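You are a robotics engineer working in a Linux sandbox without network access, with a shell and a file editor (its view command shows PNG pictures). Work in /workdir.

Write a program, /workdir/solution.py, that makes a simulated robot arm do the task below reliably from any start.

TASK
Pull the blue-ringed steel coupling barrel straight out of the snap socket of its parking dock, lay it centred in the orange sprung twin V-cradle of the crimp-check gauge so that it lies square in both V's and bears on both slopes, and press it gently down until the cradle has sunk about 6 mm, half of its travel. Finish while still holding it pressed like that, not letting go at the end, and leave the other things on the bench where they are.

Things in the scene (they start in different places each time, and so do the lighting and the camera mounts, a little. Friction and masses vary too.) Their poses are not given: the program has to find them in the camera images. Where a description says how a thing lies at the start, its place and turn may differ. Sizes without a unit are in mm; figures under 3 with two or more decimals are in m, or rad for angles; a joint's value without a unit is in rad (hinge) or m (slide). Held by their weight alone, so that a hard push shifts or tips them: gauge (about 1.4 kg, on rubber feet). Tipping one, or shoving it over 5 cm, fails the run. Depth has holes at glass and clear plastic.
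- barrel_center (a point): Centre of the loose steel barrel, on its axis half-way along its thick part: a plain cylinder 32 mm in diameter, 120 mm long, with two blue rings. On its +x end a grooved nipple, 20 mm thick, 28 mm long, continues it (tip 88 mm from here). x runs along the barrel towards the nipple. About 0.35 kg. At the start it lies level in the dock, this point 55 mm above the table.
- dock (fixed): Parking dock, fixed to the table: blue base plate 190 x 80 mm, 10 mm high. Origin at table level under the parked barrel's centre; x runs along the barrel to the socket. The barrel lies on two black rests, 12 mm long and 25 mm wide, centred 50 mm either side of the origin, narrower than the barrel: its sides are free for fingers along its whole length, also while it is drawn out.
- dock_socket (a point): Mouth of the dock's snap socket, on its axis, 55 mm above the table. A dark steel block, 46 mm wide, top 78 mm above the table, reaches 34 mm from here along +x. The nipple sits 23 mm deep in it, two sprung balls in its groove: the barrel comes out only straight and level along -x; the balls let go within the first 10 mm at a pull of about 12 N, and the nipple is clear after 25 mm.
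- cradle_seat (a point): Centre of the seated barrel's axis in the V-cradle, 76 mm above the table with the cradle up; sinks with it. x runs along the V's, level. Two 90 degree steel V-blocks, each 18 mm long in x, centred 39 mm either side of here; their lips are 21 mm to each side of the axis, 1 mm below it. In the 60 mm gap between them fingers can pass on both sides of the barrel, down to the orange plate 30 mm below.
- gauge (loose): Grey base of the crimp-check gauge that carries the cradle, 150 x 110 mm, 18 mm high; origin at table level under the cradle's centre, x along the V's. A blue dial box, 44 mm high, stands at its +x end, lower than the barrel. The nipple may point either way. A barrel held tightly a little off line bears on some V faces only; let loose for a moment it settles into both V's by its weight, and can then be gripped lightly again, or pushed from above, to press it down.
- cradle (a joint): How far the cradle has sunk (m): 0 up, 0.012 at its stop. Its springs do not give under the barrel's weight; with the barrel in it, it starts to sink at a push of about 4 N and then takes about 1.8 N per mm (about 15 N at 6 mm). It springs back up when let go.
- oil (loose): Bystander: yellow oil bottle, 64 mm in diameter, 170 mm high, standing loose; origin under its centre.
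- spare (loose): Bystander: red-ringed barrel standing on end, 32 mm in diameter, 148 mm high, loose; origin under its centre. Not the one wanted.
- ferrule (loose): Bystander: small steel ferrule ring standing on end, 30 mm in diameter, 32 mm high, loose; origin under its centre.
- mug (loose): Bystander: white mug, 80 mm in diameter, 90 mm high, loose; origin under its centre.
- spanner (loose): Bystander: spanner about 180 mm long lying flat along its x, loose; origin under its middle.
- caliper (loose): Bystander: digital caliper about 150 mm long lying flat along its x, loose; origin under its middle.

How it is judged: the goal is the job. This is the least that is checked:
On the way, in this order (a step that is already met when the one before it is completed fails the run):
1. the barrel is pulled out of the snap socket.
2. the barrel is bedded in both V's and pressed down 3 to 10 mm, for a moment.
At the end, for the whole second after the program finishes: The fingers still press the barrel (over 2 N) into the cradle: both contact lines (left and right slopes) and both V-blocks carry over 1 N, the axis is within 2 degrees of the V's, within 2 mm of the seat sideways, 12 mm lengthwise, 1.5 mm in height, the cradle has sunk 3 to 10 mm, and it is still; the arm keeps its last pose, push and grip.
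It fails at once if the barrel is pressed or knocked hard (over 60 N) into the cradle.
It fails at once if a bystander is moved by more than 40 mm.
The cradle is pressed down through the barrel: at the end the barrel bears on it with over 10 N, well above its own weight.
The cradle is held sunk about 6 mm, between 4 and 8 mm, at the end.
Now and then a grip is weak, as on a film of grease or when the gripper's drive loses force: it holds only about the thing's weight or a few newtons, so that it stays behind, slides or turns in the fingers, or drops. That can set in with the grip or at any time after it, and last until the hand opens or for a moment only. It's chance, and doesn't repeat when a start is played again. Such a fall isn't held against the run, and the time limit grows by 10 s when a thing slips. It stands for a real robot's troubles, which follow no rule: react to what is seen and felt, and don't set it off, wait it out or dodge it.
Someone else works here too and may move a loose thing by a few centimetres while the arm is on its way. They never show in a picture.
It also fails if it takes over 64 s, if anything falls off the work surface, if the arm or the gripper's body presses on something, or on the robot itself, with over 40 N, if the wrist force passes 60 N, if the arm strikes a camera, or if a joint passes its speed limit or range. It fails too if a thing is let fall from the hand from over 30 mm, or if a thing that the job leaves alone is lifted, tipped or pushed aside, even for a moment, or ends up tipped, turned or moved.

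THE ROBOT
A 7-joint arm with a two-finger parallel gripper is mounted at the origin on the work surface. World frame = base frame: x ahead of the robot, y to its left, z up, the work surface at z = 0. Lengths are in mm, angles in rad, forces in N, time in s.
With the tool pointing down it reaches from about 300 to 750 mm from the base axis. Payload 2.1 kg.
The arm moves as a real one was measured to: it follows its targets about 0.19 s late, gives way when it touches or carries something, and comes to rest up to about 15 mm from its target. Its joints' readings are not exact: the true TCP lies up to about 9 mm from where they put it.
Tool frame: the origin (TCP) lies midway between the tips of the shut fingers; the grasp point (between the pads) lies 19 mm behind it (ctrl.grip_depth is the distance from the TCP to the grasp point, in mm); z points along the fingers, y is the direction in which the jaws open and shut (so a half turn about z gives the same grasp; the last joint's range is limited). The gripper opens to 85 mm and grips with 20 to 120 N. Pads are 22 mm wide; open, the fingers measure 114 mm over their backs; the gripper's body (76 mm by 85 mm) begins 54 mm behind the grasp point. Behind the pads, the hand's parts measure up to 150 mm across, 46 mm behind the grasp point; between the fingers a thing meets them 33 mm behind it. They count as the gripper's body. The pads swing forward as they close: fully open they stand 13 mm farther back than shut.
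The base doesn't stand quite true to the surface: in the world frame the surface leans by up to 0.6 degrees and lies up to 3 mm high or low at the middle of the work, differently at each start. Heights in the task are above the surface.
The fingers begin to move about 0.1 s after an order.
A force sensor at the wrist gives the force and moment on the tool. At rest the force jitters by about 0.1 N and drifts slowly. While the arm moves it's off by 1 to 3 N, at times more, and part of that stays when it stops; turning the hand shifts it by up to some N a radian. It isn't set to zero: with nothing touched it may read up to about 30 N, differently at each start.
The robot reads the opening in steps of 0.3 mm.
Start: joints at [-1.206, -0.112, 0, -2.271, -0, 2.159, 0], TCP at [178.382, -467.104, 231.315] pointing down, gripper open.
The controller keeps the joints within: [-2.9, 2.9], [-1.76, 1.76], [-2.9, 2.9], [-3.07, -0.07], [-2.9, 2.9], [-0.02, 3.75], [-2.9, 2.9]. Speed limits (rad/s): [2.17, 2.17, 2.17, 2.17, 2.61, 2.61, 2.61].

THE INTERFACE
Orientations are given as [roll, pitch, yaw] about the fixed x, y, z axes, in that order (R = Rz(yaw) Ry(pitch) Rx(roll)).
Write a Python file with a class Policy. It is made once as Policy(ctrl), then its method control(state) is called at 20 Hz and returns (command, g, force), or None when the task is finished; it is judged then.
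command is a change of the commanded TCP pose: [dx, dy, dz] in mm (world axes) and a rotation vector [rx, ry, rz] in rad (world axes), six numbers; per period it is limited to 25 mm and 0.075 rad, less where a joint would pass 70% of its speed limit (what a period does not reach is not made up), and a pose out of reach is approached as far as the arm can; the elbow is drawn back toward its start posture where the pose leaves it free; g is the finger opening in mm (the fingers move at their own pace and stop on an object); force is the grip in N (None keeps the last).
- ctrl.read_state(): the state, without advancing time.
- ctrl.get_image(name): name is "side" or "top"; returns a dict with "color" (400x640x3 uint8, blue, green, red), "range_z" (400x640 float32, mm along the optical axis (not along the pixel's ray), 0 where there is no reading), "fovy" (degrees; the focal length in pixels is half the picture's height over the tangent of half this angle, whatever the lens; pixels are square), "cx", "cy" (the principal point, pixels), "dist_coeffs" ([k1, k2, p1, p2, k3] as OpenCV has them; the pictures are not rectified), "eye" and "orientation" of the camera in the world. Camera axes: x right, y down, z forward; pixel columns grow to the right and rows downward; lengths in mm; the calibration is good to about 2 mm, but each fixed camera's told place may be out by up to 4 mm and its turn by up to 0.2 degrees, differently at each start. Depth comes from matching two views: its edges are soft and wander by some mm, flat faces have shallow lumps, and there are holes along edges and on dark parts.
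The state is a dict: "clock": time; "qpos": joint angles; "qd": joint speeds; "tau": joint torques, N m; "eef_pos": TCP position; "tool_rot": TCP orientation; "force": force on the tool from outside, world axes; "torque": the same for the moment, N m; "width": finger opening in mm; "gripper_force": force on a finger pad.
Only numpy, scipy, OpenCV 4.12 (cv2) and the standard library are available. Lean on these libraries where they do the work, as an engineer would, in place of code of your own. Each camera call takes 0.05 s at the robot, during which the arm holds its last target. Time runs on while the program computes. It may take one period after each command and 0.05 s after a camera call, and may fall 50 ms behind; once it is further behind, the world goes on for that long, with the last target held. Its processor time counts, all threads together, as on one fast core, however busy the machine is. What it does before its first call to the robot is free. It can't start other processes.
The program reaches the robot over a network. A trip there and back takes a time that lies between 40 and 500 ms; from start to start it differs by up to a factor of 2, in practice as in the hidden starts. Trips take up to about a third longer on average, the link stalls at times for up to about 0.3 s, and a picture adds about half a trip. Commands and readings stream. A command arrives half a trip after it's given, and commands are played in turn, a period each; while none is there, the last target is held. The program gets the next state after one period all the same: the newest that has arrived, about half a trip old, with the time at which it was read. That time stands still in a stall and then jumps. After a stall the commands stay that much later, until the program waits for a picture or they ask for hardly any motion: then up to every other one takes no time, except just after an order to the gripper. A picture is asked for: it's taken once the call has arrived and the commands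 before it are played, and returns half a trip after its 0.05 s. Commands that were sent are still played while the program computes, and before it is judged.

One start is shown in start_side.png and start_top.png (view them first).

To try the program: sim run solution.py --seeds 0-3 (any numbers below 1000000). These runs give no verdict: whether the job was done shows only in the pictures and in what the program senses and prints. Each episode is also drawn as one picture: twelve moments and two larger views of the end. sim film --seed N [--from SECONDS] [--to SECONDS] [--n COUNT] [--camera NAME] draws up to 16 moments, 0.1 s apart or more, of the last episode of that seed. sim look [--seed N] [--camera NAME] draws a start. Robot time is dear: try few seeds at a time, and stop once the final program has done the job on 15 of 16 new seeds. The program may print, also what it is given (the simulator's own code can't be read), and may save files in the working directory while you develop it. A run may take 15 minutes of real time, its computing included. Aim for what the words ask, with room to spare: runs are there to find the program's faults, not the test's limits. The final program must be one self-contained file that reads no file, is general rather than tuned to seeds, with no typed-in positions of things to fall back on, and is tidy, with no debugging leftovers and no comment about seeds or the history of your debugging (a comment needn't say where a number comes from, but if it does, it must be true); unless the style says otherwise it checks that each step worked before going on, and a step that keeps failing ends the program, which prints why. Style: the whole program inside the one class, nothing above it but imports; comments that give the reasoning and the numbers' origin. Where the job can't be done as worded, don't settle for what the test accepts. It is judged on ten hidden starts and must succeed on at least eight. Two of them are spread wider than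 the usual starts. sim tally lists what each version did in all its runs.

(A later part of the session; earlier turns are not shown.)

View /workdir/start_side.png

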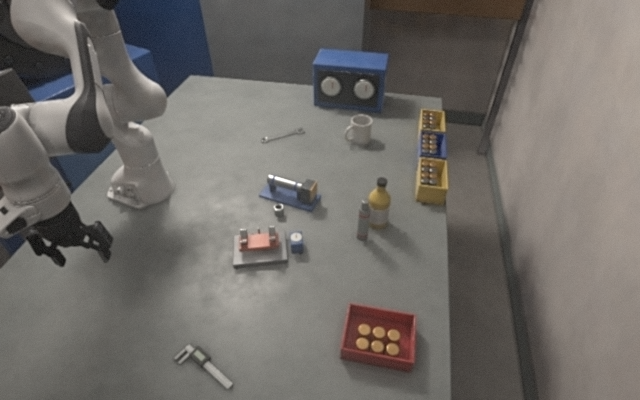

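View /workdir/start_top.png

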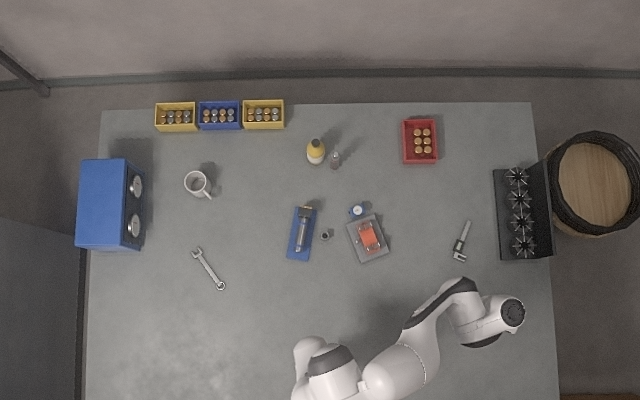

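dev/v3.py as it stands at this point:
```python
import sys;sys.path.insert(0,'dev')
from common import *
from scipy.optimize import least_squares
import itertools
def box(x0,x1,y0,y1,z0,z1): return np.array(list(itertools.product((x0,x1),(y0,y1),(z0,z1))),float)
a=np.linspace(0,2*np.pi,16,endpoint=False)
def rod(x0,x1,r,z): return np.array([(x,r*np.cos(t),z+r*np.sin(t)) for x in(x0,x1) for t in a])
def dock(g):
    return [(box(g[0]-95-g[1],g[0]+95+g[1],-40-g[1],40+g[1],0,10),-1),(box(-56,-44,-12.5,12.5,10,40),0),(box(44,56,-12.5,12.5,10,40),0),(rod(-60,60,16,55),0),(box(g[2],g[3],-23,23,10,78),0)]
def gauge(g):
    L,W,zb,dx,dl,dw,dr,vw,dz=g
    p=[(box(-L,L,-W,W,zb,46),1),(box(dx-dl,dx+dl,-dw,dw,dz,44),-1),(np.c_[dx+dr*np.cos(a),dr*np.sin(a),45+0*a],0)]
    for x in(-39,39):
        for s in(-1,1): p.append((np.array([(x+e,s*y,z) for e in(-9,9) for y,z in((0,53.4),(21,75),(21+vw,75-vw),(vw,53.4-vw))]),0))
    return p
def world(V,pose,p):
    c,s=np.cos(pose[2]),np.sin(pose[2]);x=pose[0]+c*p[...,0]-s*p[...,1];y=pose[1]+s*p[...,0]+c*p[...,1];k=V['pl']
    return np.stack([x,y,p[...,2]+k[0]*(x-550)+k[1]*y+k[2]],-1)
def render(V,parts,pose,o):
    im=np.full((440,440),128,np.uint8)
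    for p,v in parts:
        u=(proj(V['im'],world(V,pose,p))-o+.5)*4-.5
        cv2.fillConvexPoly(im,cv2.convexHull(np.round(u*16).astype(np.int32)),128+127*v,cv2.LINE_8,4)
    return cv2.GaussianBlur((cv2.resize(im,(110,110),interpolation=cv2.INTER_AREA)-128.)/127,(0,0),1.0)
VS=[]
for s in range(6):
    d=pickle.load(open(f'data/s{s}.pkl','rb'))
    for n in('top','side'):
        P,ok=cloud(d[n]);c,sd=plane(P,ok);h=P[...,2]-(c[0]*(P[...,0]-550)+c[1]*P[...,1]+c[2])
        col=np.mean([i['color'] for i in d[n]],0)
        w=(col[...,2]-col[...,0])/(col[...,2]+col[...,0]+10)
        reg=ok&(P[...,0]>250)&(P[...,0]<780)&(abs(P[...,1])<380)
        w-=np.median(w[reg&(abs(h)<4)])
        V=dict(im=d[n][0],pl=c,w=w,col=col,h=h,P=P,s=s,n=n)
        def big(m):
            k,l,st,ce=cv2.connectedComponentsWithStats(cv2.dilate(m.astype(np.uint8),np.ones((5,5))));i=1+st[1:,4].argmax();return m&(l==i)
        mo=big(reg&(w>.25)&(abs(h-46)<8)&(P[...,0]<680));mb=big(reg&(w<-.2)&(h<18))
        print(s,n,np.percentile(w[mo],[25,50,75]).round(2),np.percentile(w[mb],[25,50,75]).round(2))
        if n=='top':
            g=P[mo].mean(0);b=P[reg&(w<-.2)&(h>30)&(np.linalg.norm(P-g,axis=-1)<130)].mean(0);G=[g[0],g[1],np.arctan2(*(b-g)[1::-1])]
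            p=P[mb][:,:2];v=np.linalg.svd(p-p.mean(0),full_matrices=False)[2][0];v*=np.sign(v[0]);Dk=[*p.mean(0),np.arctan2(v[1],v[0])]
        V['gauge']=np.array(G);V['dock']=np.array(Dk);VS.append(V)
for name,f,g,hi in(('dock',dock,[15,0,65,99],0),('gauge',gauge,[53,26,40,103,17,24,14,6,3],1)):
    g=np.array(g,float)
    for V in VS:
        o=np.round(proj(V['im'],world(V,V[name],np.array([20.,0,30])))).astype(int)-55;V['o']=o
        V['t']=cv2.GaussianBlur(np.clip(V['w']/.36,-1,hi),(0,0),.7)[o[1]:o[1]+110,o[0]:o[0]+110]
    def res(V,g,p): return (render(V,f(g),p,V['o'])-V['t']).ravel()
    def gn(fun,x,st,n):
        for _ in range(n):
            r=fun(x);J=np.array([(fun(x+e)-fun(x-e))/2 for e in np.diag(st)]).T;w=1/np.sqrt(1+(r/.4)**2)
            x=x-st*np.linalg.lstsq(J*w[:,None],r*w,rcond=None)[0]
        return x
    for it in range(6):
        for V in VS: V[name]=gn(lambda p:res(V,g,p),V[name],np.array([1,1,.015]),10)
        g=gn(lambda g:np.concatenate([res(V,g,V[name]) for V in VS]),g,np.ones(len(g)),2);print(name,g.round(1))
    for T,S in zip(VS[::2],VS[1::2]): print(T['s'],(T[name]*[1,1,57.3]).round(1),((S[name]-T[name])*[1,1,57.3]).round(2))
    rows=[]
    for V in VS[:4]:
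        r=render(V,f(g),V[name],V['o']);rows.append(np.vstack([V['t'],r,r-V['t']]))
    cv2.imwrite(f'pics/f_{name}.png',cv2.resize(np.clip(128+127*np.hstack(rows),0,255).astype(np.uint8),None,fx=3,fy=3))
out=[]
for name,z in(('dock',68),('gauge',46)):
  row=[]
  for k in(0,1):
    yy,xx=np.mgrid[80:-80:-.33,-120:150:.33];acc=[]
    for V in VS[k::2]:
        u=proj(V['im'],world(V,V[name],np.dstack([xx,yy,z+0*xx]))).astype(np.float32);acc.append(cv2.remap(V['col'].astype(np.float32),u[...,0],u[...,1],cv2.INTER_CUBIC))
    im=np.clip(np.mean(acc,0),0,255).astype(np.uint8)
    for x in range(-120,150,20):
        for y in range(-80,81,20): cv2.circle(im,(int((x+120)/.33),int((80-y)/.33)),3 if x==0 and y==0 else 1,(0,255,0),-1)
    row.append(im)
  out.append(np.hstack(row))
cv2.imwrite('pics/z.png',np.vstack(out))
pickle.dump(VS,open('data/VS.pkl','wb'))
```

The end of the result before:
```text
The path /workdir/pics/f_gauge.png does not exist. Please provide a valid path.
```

```bash
cd /workdir; sed -i 's/(P\[...,0\]<680))/(P[...,0]<660)\&(col[...,1]>col[...,0]+6))/; s|V\[.w.\]/.36|V["w"]/(.2 if name=="dock" else .26)|' dev/v3.py; python3 dev/v3.py | tail -24
```

View /workdir/pics/z.png

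View /workdir/pics/f_gauge.png

View /workdir/pics/f_dock.png

```text
0 top [0.32 0.38 0.41] [-0.33 -0.28 -0.24]
0 side [0.26 0.27 0.3 ] [-0.22 -0.21 -0.2 ]
1 top [0.33 0.37 0.39] [-0.31 -0.28 -0.24]
1 side [0.32 0.33 0.36] [-0.29 -0.26 -0.24]
2 top [0.33 0.38 0.4 ] [-0.31 -0.27 -0.24]
2 side [0.28 0.3  0.32] [-0.27 -0.25 -0.23]
3 top [0.29 0.33 0.34] [-0.29 -0.27 -0.25]
3 side [0.32 0.35 0.37] [-0.31 -0.29 -0.26]
4 top [0.31 0.35 0.37] [-0.31 -0.29 -0.25]
4 side [0.29 0.32 0.34] [-0.26 -0.24 -0.22]
5 top [0.32 0.37 0.4 ] [-0.32 -0.29 -0.26]
5 side [0.27 0.29 0.31] [-0.23 -0.22 -0.21]
dock [ 14.3   1.2  72.2 101.1]
dock [ 13.2   1.6  74.3 102.1]
dock [ 12.3   1.7  75.1 102.6]
dock [ 11.6   1.7  75.5 102.8]
dock [ 10.8   1.7  75.7 102.7]
dock [ 10.1   1.7  75.7 102.5]
0 [538.5 194.6 -27.2] [-3.16  6.35 -0.19]
1 [ 621.3 -175.2   25.6] [ 4.37 -7.13  0.45]
2 [527.1 273.4 -22.8] [-5.69  7.01  2.51]
3 [ 453.3 -131.1    4.8] [-0.82  8.75 -0.15]
4 [525.1 244.5 -23.7] [ 0.31  4.89 -0.  ]
5 [ 563.1 -224.3  -12.4] [-0.7   1.49  0.6 ]
/workdir/dev/v3.py:40: RuntimeWarning: Mean of empty slice.
  g=P[mo].mean(0);b=P[reg&(w<-.2)&(h>30)&(np.linalg.norm(P-g,axis=-1)<130)].mean(0);G=[g[0],g[1],np.arctan2(*(b-g)[1::-1])]
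numpy/_core/_methods.py:136: RuntimeWarning: invalid value encountered in divide
  ret = um.true_divide(
/workdir/dev/v3.py:46: RuntimeWarning: invalid value encountered in cast
  o=np.round(proj(V['im'],world(V,V[name],np.array([20.,0,30])))).astype(int)-55;V['o']=o
/workdir/dev/v3.py:47: RuntimeWarning: overflow encountered in scalar add
  V['t']=cv2.GaussianBlur(np.clip(V["w"]/(.2 if name=="dock" else .26),-1,hi),(0,0),.7)[o[1]:o[1]+110,o[0]:o[0]+110]
/workdir/dev/v3.py:23: RuntimeWarning: invalid value encountered in cast
  cv2.fillConvexPoly(im,cv2.convexHull(np.round(u*16).astype(np.int32)),128+127*v,cv2.LINE_8,4)
Traceback (most recent call last):
  File "/workdir/dev/v3.py", line 55, in <module>
    for V in VS: V[name]=gn(lambda p:res(V,g,p),V[name],np.array([1,1,.015]),10)
                         ~~^^^^^^^^^^^^^^^^^^^^^^^^^^^^^^^^^^^^^^^^^^^^^^^^^^^^^
  File "/workdir/dev/v3.py", line 51, in gn
    r=fun(x);J=np.array([(fun(x+e)-fun(x-e))/2 for e in np.diag(st)]).T;w=1/np.sqrt(1+(r/.4)**2)
  File "/workdir/dev/v3.py", line 55, in <lambda>
    for V in VS: V[name]=gn(lambda p:res(V,g,p),V[name],np.array([1,1,.015]),10)
                                     ~~~^^^^^^^
  File "/workdir/dev/v3.py", line 48, in res
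    def res(V,g,p): return (render(V,f(g),p,V['o'])-V['t']).ravel()
                            ~~~~~~~~~~~~~~~~~~~~~~~^~~~~~~
ValueError: operands could not be broadcast together with shapes (110,110) (0,0)
```

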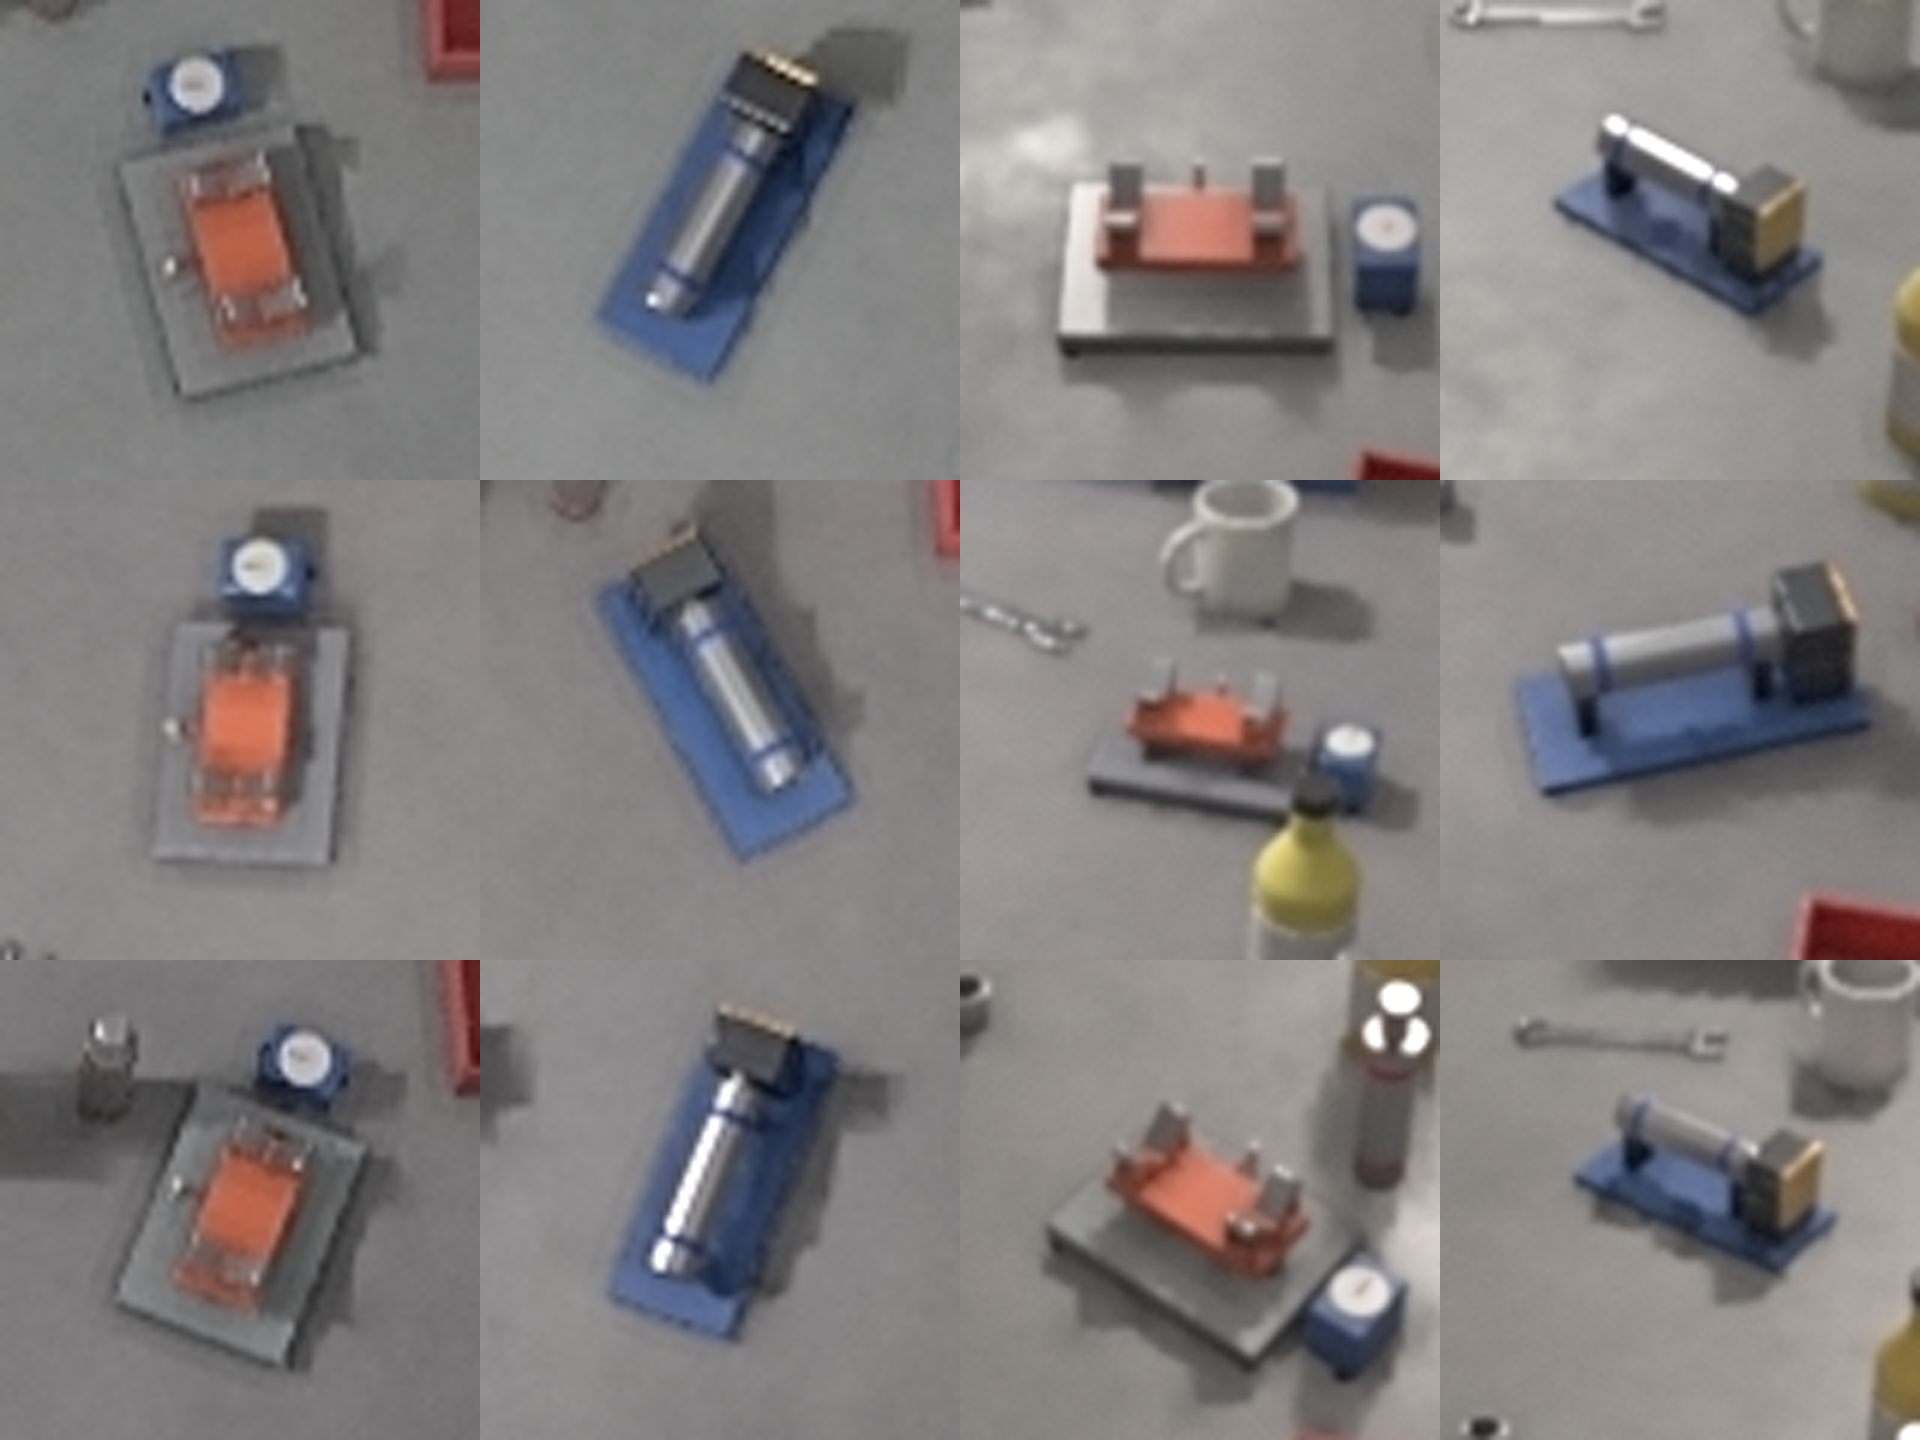

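```text
The path /workdir/pics/f_gauge.png does not exist. Please provide a valid path.
```

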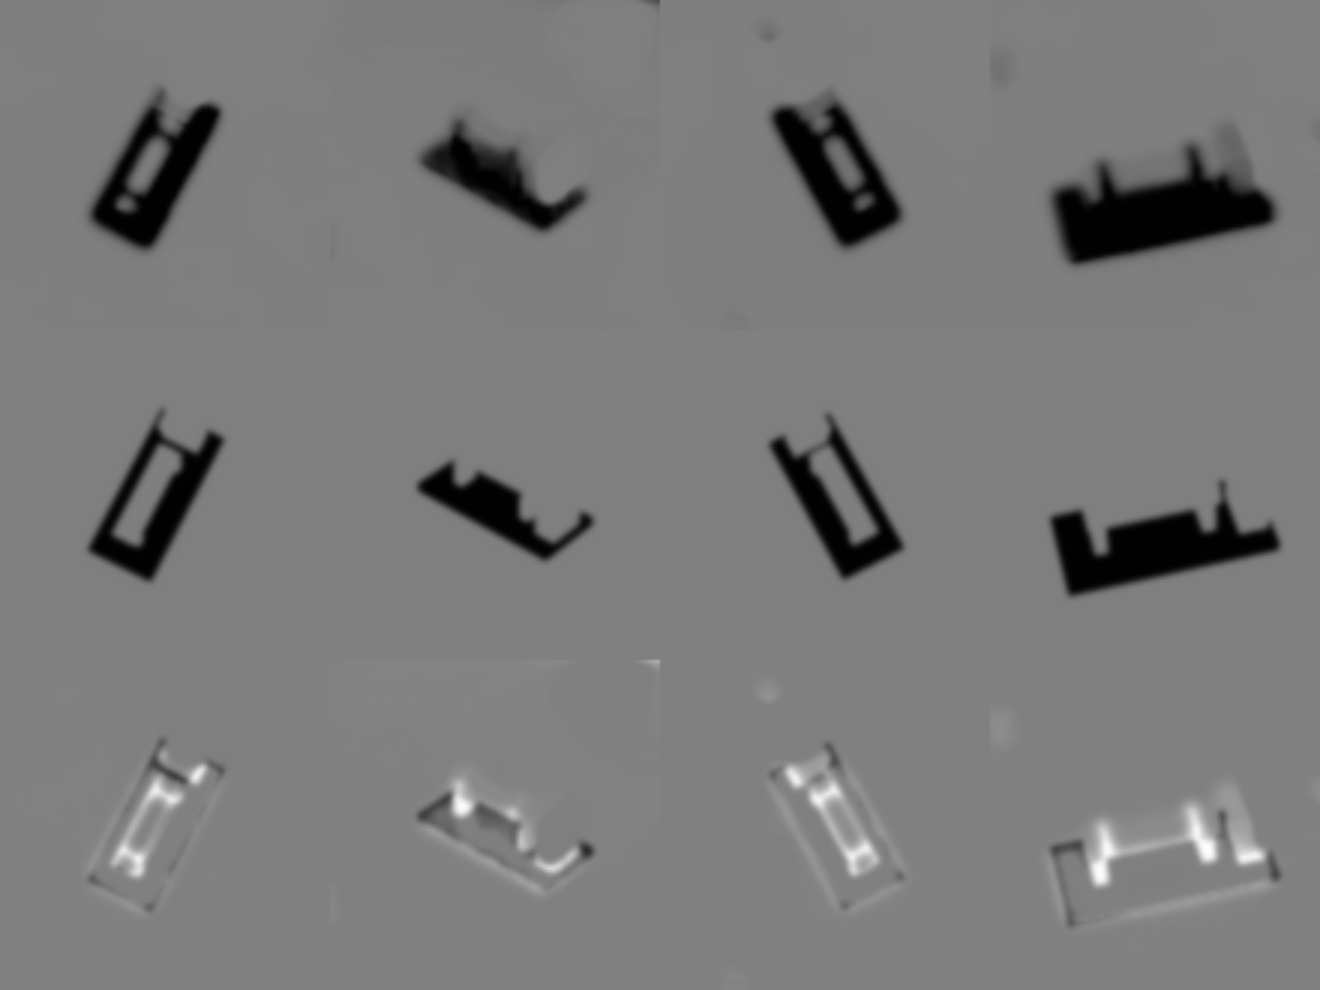

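```bash
cd /workdir; cat > dev/v4.py <<'E'
import sys;sys.path.insert(0,'dev')
src=open('dev/v3.py').read().split("for name,f,g,hi in")[0].replace("(w<-.2)&(h>30)","(w<-.08)&(h>30)")
exec(src)
def bx(p,x0,x1,y,z0,z1):
    d=abs(p-[(x0+x1)/2,0,(z0+z1)/2])-[(x1-x0)/2,y,(z1-z0)/2]
    return np.linalg.norm(np.maximum(d,0),axis=1)+np.minimum(d.max(1),0)
def cy(p,x0,x1,r,z):
    d=np.c_[abs(p[:,0]-(x0+x1)/2)-(x1-x0)/2,np.hypot(p[:,1],p[:,2]-z)-r]
    return np.linalg.norm(np.maximum(d,0),axis=1)+np.minimum(d.max(1),0)
def sdock(p,g): return np.min([p[:,2],bx(p,g[0]-95,g[0]+95,40,-30,10),bx(abs(p),44,56,12.5,-30,39),cy(p,-60,60,16,55),bx(p,65,g[1],23,-30,78)],0)
def sgauge(p,g):
    L,W,zb,dx,dl,dw,vw=g
    v=np.maximum(bx(abs(p),30,48,vw,46,75),(p[:,2]-53.4-abs(p[:,1]))*.707)
    return np.min([p[:,2],bx(p,-75,75,55,-30,18),bx(p,-L,L,W,zb,46),bx(p,dx-dl,dx+dl,dw,-30,44),v],0)
def loc(p,q):
    c,s=np.cos(q[2]),np.sin(q[2]);return (p-[q[0],q[1],0])@np.array([[c,-s,0],[s,c,0],[0,0,1]])
for name,f,g in(('dock',sdock,[12,101]),('gauge',sgauge,[53,26,40,103,17,24,26])):
    for V in VS:
        p=np.dstack([V['P'][...,:2],V['h']]).reshape(-1,3);l=loc(p,V[name]);V['p']=p[(abs(l[:,0]-20)<125)&(abs(l[:,1])<75)&(l[:,2]<95)]
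    for it in range(6):
        for V in VS: V[name]=least_squares(lambda q:f(loc(V['p'],q),g),V[name],loss='cauchy',f_scale=3,x_scale=[1,1,.015]).x
        L=np.vstack([loc(V['p'],V[name]) for V in VS]);g=least_squares(lambda g:f(L,g),g,loss='cauchy',f_scale=3).x
    print(name,g.round(1))
    for T,S in zip(VS[::2],VS[1::2]): print(T['s'],(T[name]*[1,1,57.3]).round(1),((S[name]-T[name])*[1,1,57.3]).round(2))
exec("out=[]"+open('dev/v3.py').read().split("out=[]")[1])
E
python3 dev/v4.py | tail -14
```

View /workdir/pics/z.png

```text
dock [ 12.7 101.2]
0 [536.4 196.2 -26.7] [-4.57  0.79 -1.08]
1 [ 619.6 -176.    25.7] [ 5.44 -9.41 -0.04]
2 [526.3 275.2 -24.5] [-4.8   2.8   1.62]
3 [ 451.1 -131.     4.8] [-0.36  5.9  -0.43]
4 [524.4 246.9 -25.9] [0.01 0.25 1.94]
5 [ 560.4 -224.8  -12.1] [ 0.18 -0.2   0.02]
gauge [ 55.8  26.1  21.8 104.6  18.7  25.7  24.7]
0 [ 608.  -197.5   15. ] [-3.84  1.34 -1.36]
1 [635.8 258.5  -5.6] [  2.51 -10.38   0.59]
2 [ 649.3 -176.3  -25.3] [-2.04  2.6   0.86]
3 [562.9 248.3 -18.7] [-0.1   6.07 -1.36]
4 [ 487.1 -224.7  -19.1] [1.21 3.24 0.66]
5 [520.5 189.3 -26.4] [-1.69 -2.02  0.81]
```

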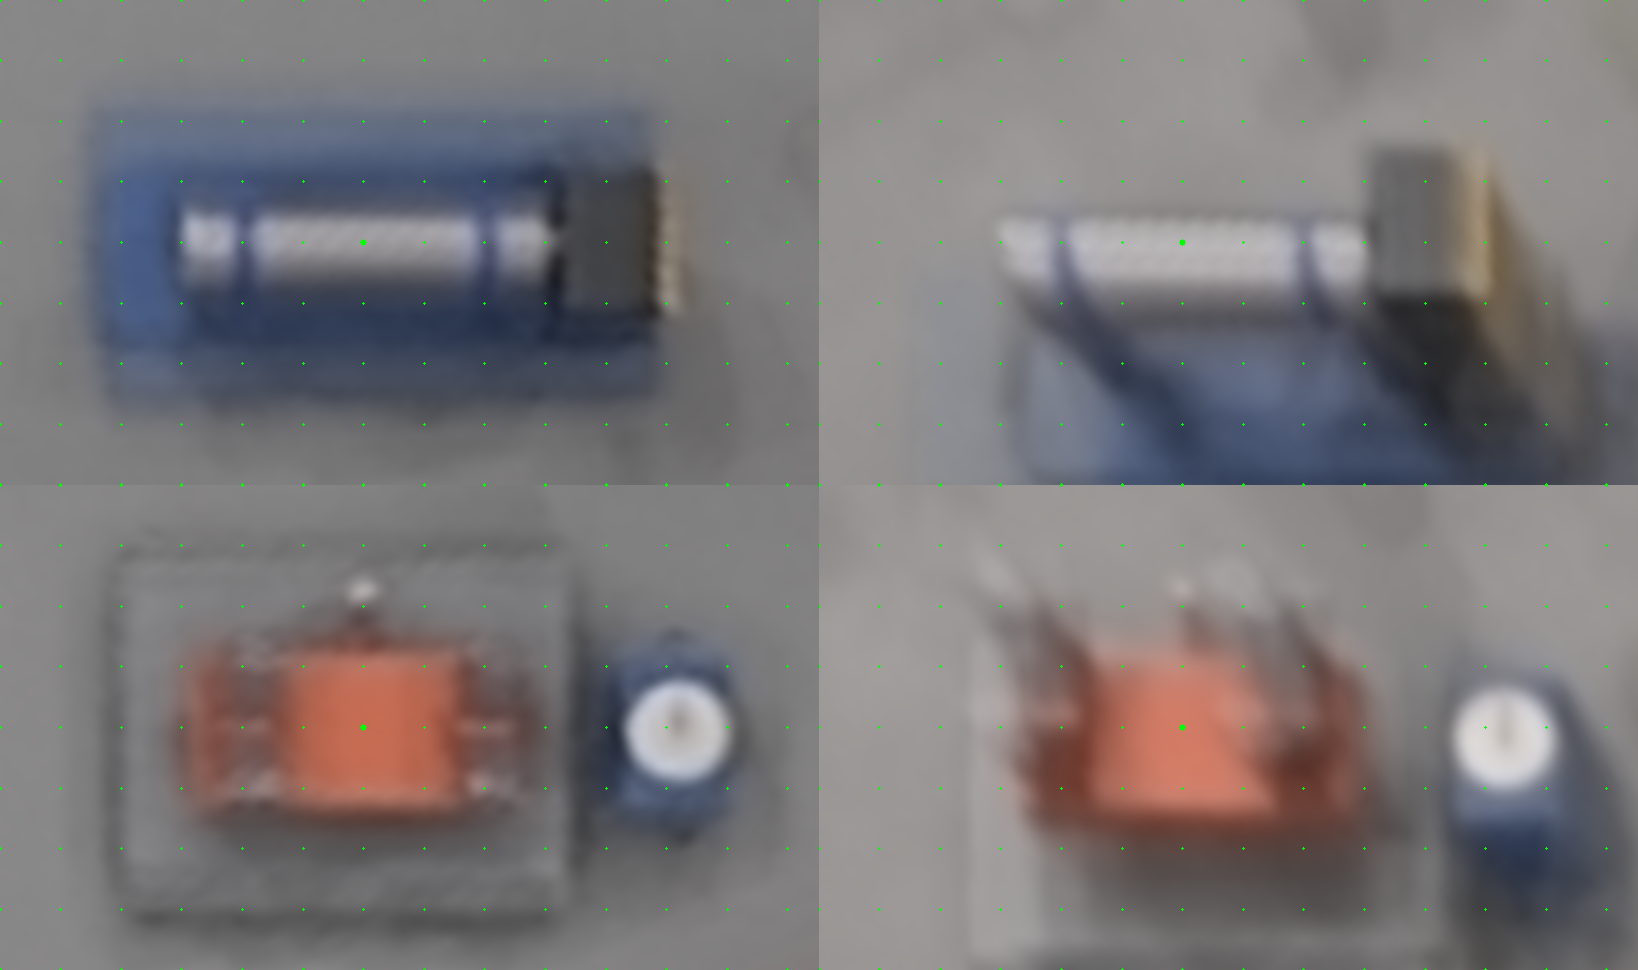

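```bash
cd /workdir; cat > dev/draft.py <<'E'
from types import SimpleNamespace
import cv2
import numpy as np
from scipy.optimize import least_squares
from scipy.spatial.transform import Rotation


class Policy:
    DT = 0.05
    UP = np.array([0., 0., 1.])
    def __init__(self, ctrl):
        self.ctrl = ctrl
        self.cameras = {}
        self.opening, self.grip = 70., 60.
        self.job = self.run()

    def control(self, state):
        self.state = state
        self.pos = np.array(state["eef_pos"]); self.rot = Rotation.from_euler("xyz", state["tool_rot"])
        self.force = np.array(state["force"])
        try: next(self.job)
        except StopIteration: return None
        p, r = self.goal + self.trim, Rotation.from_rotvec(self.twist) * self.goal_rot
        step = np.r_[p - self.sent, (r * self.sent_rot.inv()).as_rotvec()]
        self.sent, self.sent_rot = p, r
        return step, self.opening, self.grip

    def look(self, name, frames=2):
        shots = [self.ctrl.get_image(name) for _ in range(frames)]
        s = shots[0]
        depths = np.array([x["range_z"] for x in shots])
        seen = (depths > 0).sum(0)
        depth = depths.sum(0) / np.maximum(seen, 1)
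        if name not in self.cameras:
            h, w = depth.shape
            f = h / 2 / np.tan(np.radians(s["fovy"]) / 2)
            K = np.array([[f, 0, s["cx"]], [0, f, s["cy"]], [0, 0, 1]])
            px = np.dstack(np.meshgrid(np.arange(w), np.arange(h))).astype(np.float32)
            u = cv2.undistortPoints(px.reshape(-1, 1, 2), K, s["dist_coeffs"]).reshape(h, w, 2)
            rays = np.dstack([u, np.ones((h, w))]) @ Rotation.from_euler("xyz", s["orientation"]).as_matrix().T
            p = (s["eye"] + rays * depth[..., None])[::2, ::2].reshape(-1, 3)
            r = np.hypot(p[:, 0], p[:, 1])
            p = p[(p[:, 0] > 250) & (r < 800) & (abs(p[:, 2]) < 25)]
            A = np.c_[p[:, :2], np.ones(len(p))]; keep = np.ones(len(p), bool)
            for _ in range(6):
                plane = np.linalg.lstsq(A[keep], p[keep, 2], rcond=None)[0]
                e = p[:, 2] - A @ plane; keep = abs(e) < 2.5 * e[keep].std()
            self.cameras[name] = SimpleNamespace(rays=rays, plane=plane, eye=s["eye"])
        c = self.cameras[name]
        p = c.eye + c.rays * depth[..., None]
        p[..., 2] -= p[..., :2] @ c.plane[:2] + c.plane[2]
        col = np.mean([x["color"] for x in shots], 0)
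        ok = (seen > 0) & (p[..., 0] > 150) & (np.hypot(p[..., 0], p[..., 1]) < 900)
        w = (col[..., 2] - col[..., 0]) / (col[..., 2] + col[..., 0] + 10)
        w -= np.median(w[ok & (abs(p[..., 2]) < 4)])
        return SimpleNamespace(p=p[ok], w=w[ok])

    @staticmethod
    def box(p, x0, x1, y, z0, z1):
        d = abs(p - [(x0 + x1) / 2, 0, (z0 + z1) / 2]) - [(x1 - x0) / 2, y, (z1 - z0) / 2]
        return np.linalg.norm(np.maximum(d, 0), axis=1) + np.minimum(d.max(1), 0)
    def dock_shape(self, p):
        d = np.c_[abs(p[:, 0]) - 60, np.hypot(p[:, 1], p[:, 2] - 55) - 16]
        return np.min([p[:, 2], self.box(p, -82, 108, 40, -30, 10), self.box(abs(p), 44, 56, 12.5, -30, 39), d.max(1), self.box(p, 65, 101, 23, -30, 78)], 0)
    def gauge_shape(self, p):
        v = np.maximum(self.box(abs(p), 30, 48, 25, 46, 75), (p[:, 2] - 53.4 - abs(p[:, 1])) * .707)
        return np.min([p[:, 2], self.box(p, -75, 75, 55, -30, 18), self.box(p, -55, 55, 26, 22, 46), self.box(p, 86, 123, 25, -30, 44), v], 0)
    @staticmethod
    def local(p, q):
        c, s = np.cos(q[2]), np.sin(q[2])
        return (p - [q[0], q[1], 0]) @ np.array([[c, -s, 0], [s, c, 0], [0, 0, 1]])
    def fit(self, v, shape, q):
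        l = self.local(v.p, q); p = v.p[(abs(l[:, 0] - 20) < 125) & (abs(l[:, 1]) < 75) & (l[:, 2] < 85)]
        return least_squares(lambda q: shape(self.local(p, q)), q, loss='cauchy', f_scale=3, x_scale=[1, 1, .015], max_nfev=15).x
    def big(self, p):
        H, ex, ey = np.histogram2d(p[:, 0], p[:, 1], [np.arange(0, 1000, 10), np.arange(-900, 900, 10)])
        i, j = np.unravel_index(cv2.GaussianBlur(H, (0, 0), 2).argmax(), H.shape)
        return p[np.hypot(p[:, 0] - ex[i], p[:, 1] - ey[j]) < 140]
    def down(self, yaw): return Rotation.from_euler("xyz", [np.pi, 0, yaw])
    def wait(self, t):
        for _ in range(round(t / self.DT)): yield
    def move(self, p, rot=None, speed=250):
        p0, r0 = self.goal.copy(), self.goal_rot
        turn = np.zeros(3) if rot is None else (rot * r0.inv()).as_rotvec()
        n = int(max(np.linalg.norm(p - p0) / speed, np.linalg.norm(turn) / .7, .4) / self.DT) + 1
        for i in range(1, n + 1):
            s = (1 - np.cos(np.pi * i / n)) / 2
            self.goal, self.goal_rot = p0 + s * (p - p0), Rotation.from_rotvec(s * turn) * r0
            yield
    def settle(self, t=1.5):
        yield from self.wait(.5)
        for _ in range(int(t / self.DT)):
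            self.trim += .12 * (self.goal - self.pos)
            self.twist += .12 * (self.goal_rot * self.rot.inv()).as_rotvec()
            yield
    def run(self):
        self.goal, self.goal_rot = self.pos.copy(), self.rot
        self.sent, self.sent_rot = self.pos.copy(), self.rot
        self.trim, self.twist = np.zeros(3), np.zeros(3)
        top, side = self.look("top"), self.look("side")
        P = top.p; near = (P[:, 0] < 720) & (abs(P[:, 1]) < 380)
        g = self.big(P[near & (top.w > .3) & (abs(P[:, 2] - 46) < 6)]).mean(0)
        b = P[(top.w < -.08) & (P[:, 2] > 30) & (np.linalg.norm(P - g, axis=1) < 130)].mean(0)
        p = self.big(P[near & (top.w < -.2) & (P[:, 2] < 18)])[:, :2]; v = np.linalg.svd(p - p.mean(0), full_matrices=False)[2][0]; v *= np.sign(v[0])
        G = self.fit(top, self.gauge_shape, [g[0], g[1], np.arctan2(*(b - g)[1::-1])]); G = (G + 2 * self.fit(side, self.gauge_shape, G)) / 3
        D = self.fit(top, self.dock_shape, [*p.mean(0), np.arctan2(v[1], v[0])]); D = self.fit(top, self.dock_shape, D); D = (D + 2 * self.fit(side, self.dock_shape, D)) / 3
        print(D, G)
        pl = (self.cameras['top'].plane + self.cameras['side'].plane) / 2
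        at = lambda q, h: np.r_[q[:2], h - 16 + pl @ [q[0], q[1], 1]]
        self.phase = 'go'
        yield from self.move(at(D, 150), self.down(D[2]), 300); yield from self.settle()
        self.look('side'); self.look('top')
        self.phase = 'down'
        yield from self.move(at(D, 55), speed=100); yield from self.settle()
        self.look('side')
        self.phase = 'close'
        ax = np.array([np.cos(D[2]), np.sin(D[2]), 0]); lat = np.cross(self.UP, ax)
        yield from self.wait(.3); f0 = self.force
        for i in range(50):
            self.opening = max(0, 56 - i * 1.) if i < 30 else 0
            f = (self.force - f0) @ lat
            self.goal = self.goal + lat * np.clip(.04 * (f - np.clip(f, -1, 1)), -1, 1)
            yield
        self.phase = 'pull'
        yield from self.move(self.goal - 45 * ax, speed=20); yield from self.wait(.5)
        self.look('side')
        self.phase = 'lift'
        yield from self.move(self.goal + 85 * self.UP, speed=100)
        self.phase = 'carry'
        yield from self.move(at(G, 130), self.down(G[2])); yield from self.settle()
        self.look('side'); self.look('top')
        self.phase = 'lower'
        yield from self.move(at(G, 96), speed=60); yield from self.settle(.8)
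        self.look('side')
        yield from self.wait(.3); f0 = self.force
        self.phase = 'touch'
        for i in range(100):
            self.goal = self.goal - .5 * self.UP
            if (self.force - f0)[2] > 6: break
            yield
        yield from self.wait(.6)
        self.phase = 'open'
        self.opening = 50; yield from self.wait(.8)
        self.look('side')
        yield from self.move(self.goal + 60 * self.UP, speed=80); self.opening = 0; yield from self.settle(.8)
        self.look('side'); yield from self.wait(.3); f0 = self.force
        self.phase = 'press'
        for i in range(200):
            self.goal = self.goal - .35 * self.UP
            if (self.force - f0)[2] > 14: break
            yield
        yield from self.wait(2); self.look('side')
        self.phase = 'more'
        for i in range(200):
            self.goal = self.goal - .3 * self.UP
            if (self.force - f0)[2] > 32: break
            yield
        yield from self.wait(.6); self.look('side')
E
cat > dev/wrap.py <<'E'

import pickle as _pk, time as _tm
_Base = Policy
class Policy(_Base):
    def __init__(s, ctrl):
        s._log=[]; s._im=[]; s._cpu=[]
        class C:
            grip_depth=ctrl.grip_depth
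            def read_state(_): return ctrl.read_state()
            def get_image(_,n):
                im=ctrl.get_image(n); s._im.append((n,len(s._log),s._where(),im)); return im
        super().__init__(C())
    def _where(s):
        if hasattr(s,'phase'): return s.phase
        g=s.job;n=[]
        while g is not None and hasattr(g,'gi_code'): n.append(g.gi_code.co_name); g=g.gi_yieldfrom
        return '/'.join(n[1:])
    def control(s, st):
        t=_tm.process_time()
        try: r=super().control(st)
        except Exception:
            import traceback; print(traceback.format_exc()); r=None
        s._log.append(dict(st,ph=s._where(),goal=np.array(s.goal),sent=np.array(s.sent),op=s.opening,cpu=_tm.process_time()-t,grot=s.goal_rot.as_euler('xyz')))
        if r is None or (st['clock']>62 and len(s._log)%40==0):
            k='%08d'%int(abs([i for i in s._im if i[0]=='top'][0][3]['eye'][0]*1e4)); print('log',k)
            _pk.dump((s._log,s._im),open('/workdir/data/r_%s.pkl'%k,'wb'))
        return r
E
cat > dev/show.py <<'E'
import pickle,sys,numpy as np
from scipy.spatial.transform import Rotation as R
np.set_printoptions(precision=1,suppress=True,linewidth=200,sign=' ',floatmode='fixed')
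L,I=pickle.load(open(f'data/r_{sys.argv[1]}.pkl','rb'));a,b,k=float(sys.argv[2]),float(sys.argv[3]),int(sys.argv[4])
f0=None
for l in L[::k]:
    if a<=l['clock']<=b:
        if f0 is None:f0=l['force'];t0=l['torque']
        Z=R.from_euler('z',-l['grot'][2])
        e=np.degrees(Z.apply((R.from_euler('xyz',l['tool_rot'])*R.from_euler('xyz',l['grot']).inv()).as_rotvec()))
        print('%.2f'%l['clock'],l['ph'][-24:],l['eef_pos'],'e',Z.apply(l['eef_pos']-l['goal']),'s',Z.apply(l['eef_pos']-l['sent']),'r',e,'F',Z.apply(l['force']-f0),'T',Z.apply(l['torque']-t0)*10,'w %.1f %.0f'%(l['width'],l['gripper_force']))
E
cat dev/draft.py dev/wrap.py > dev/t.py; sim run dev/t.py --seeds 0; python3 dev/show.py 02341679 0 64 4
```

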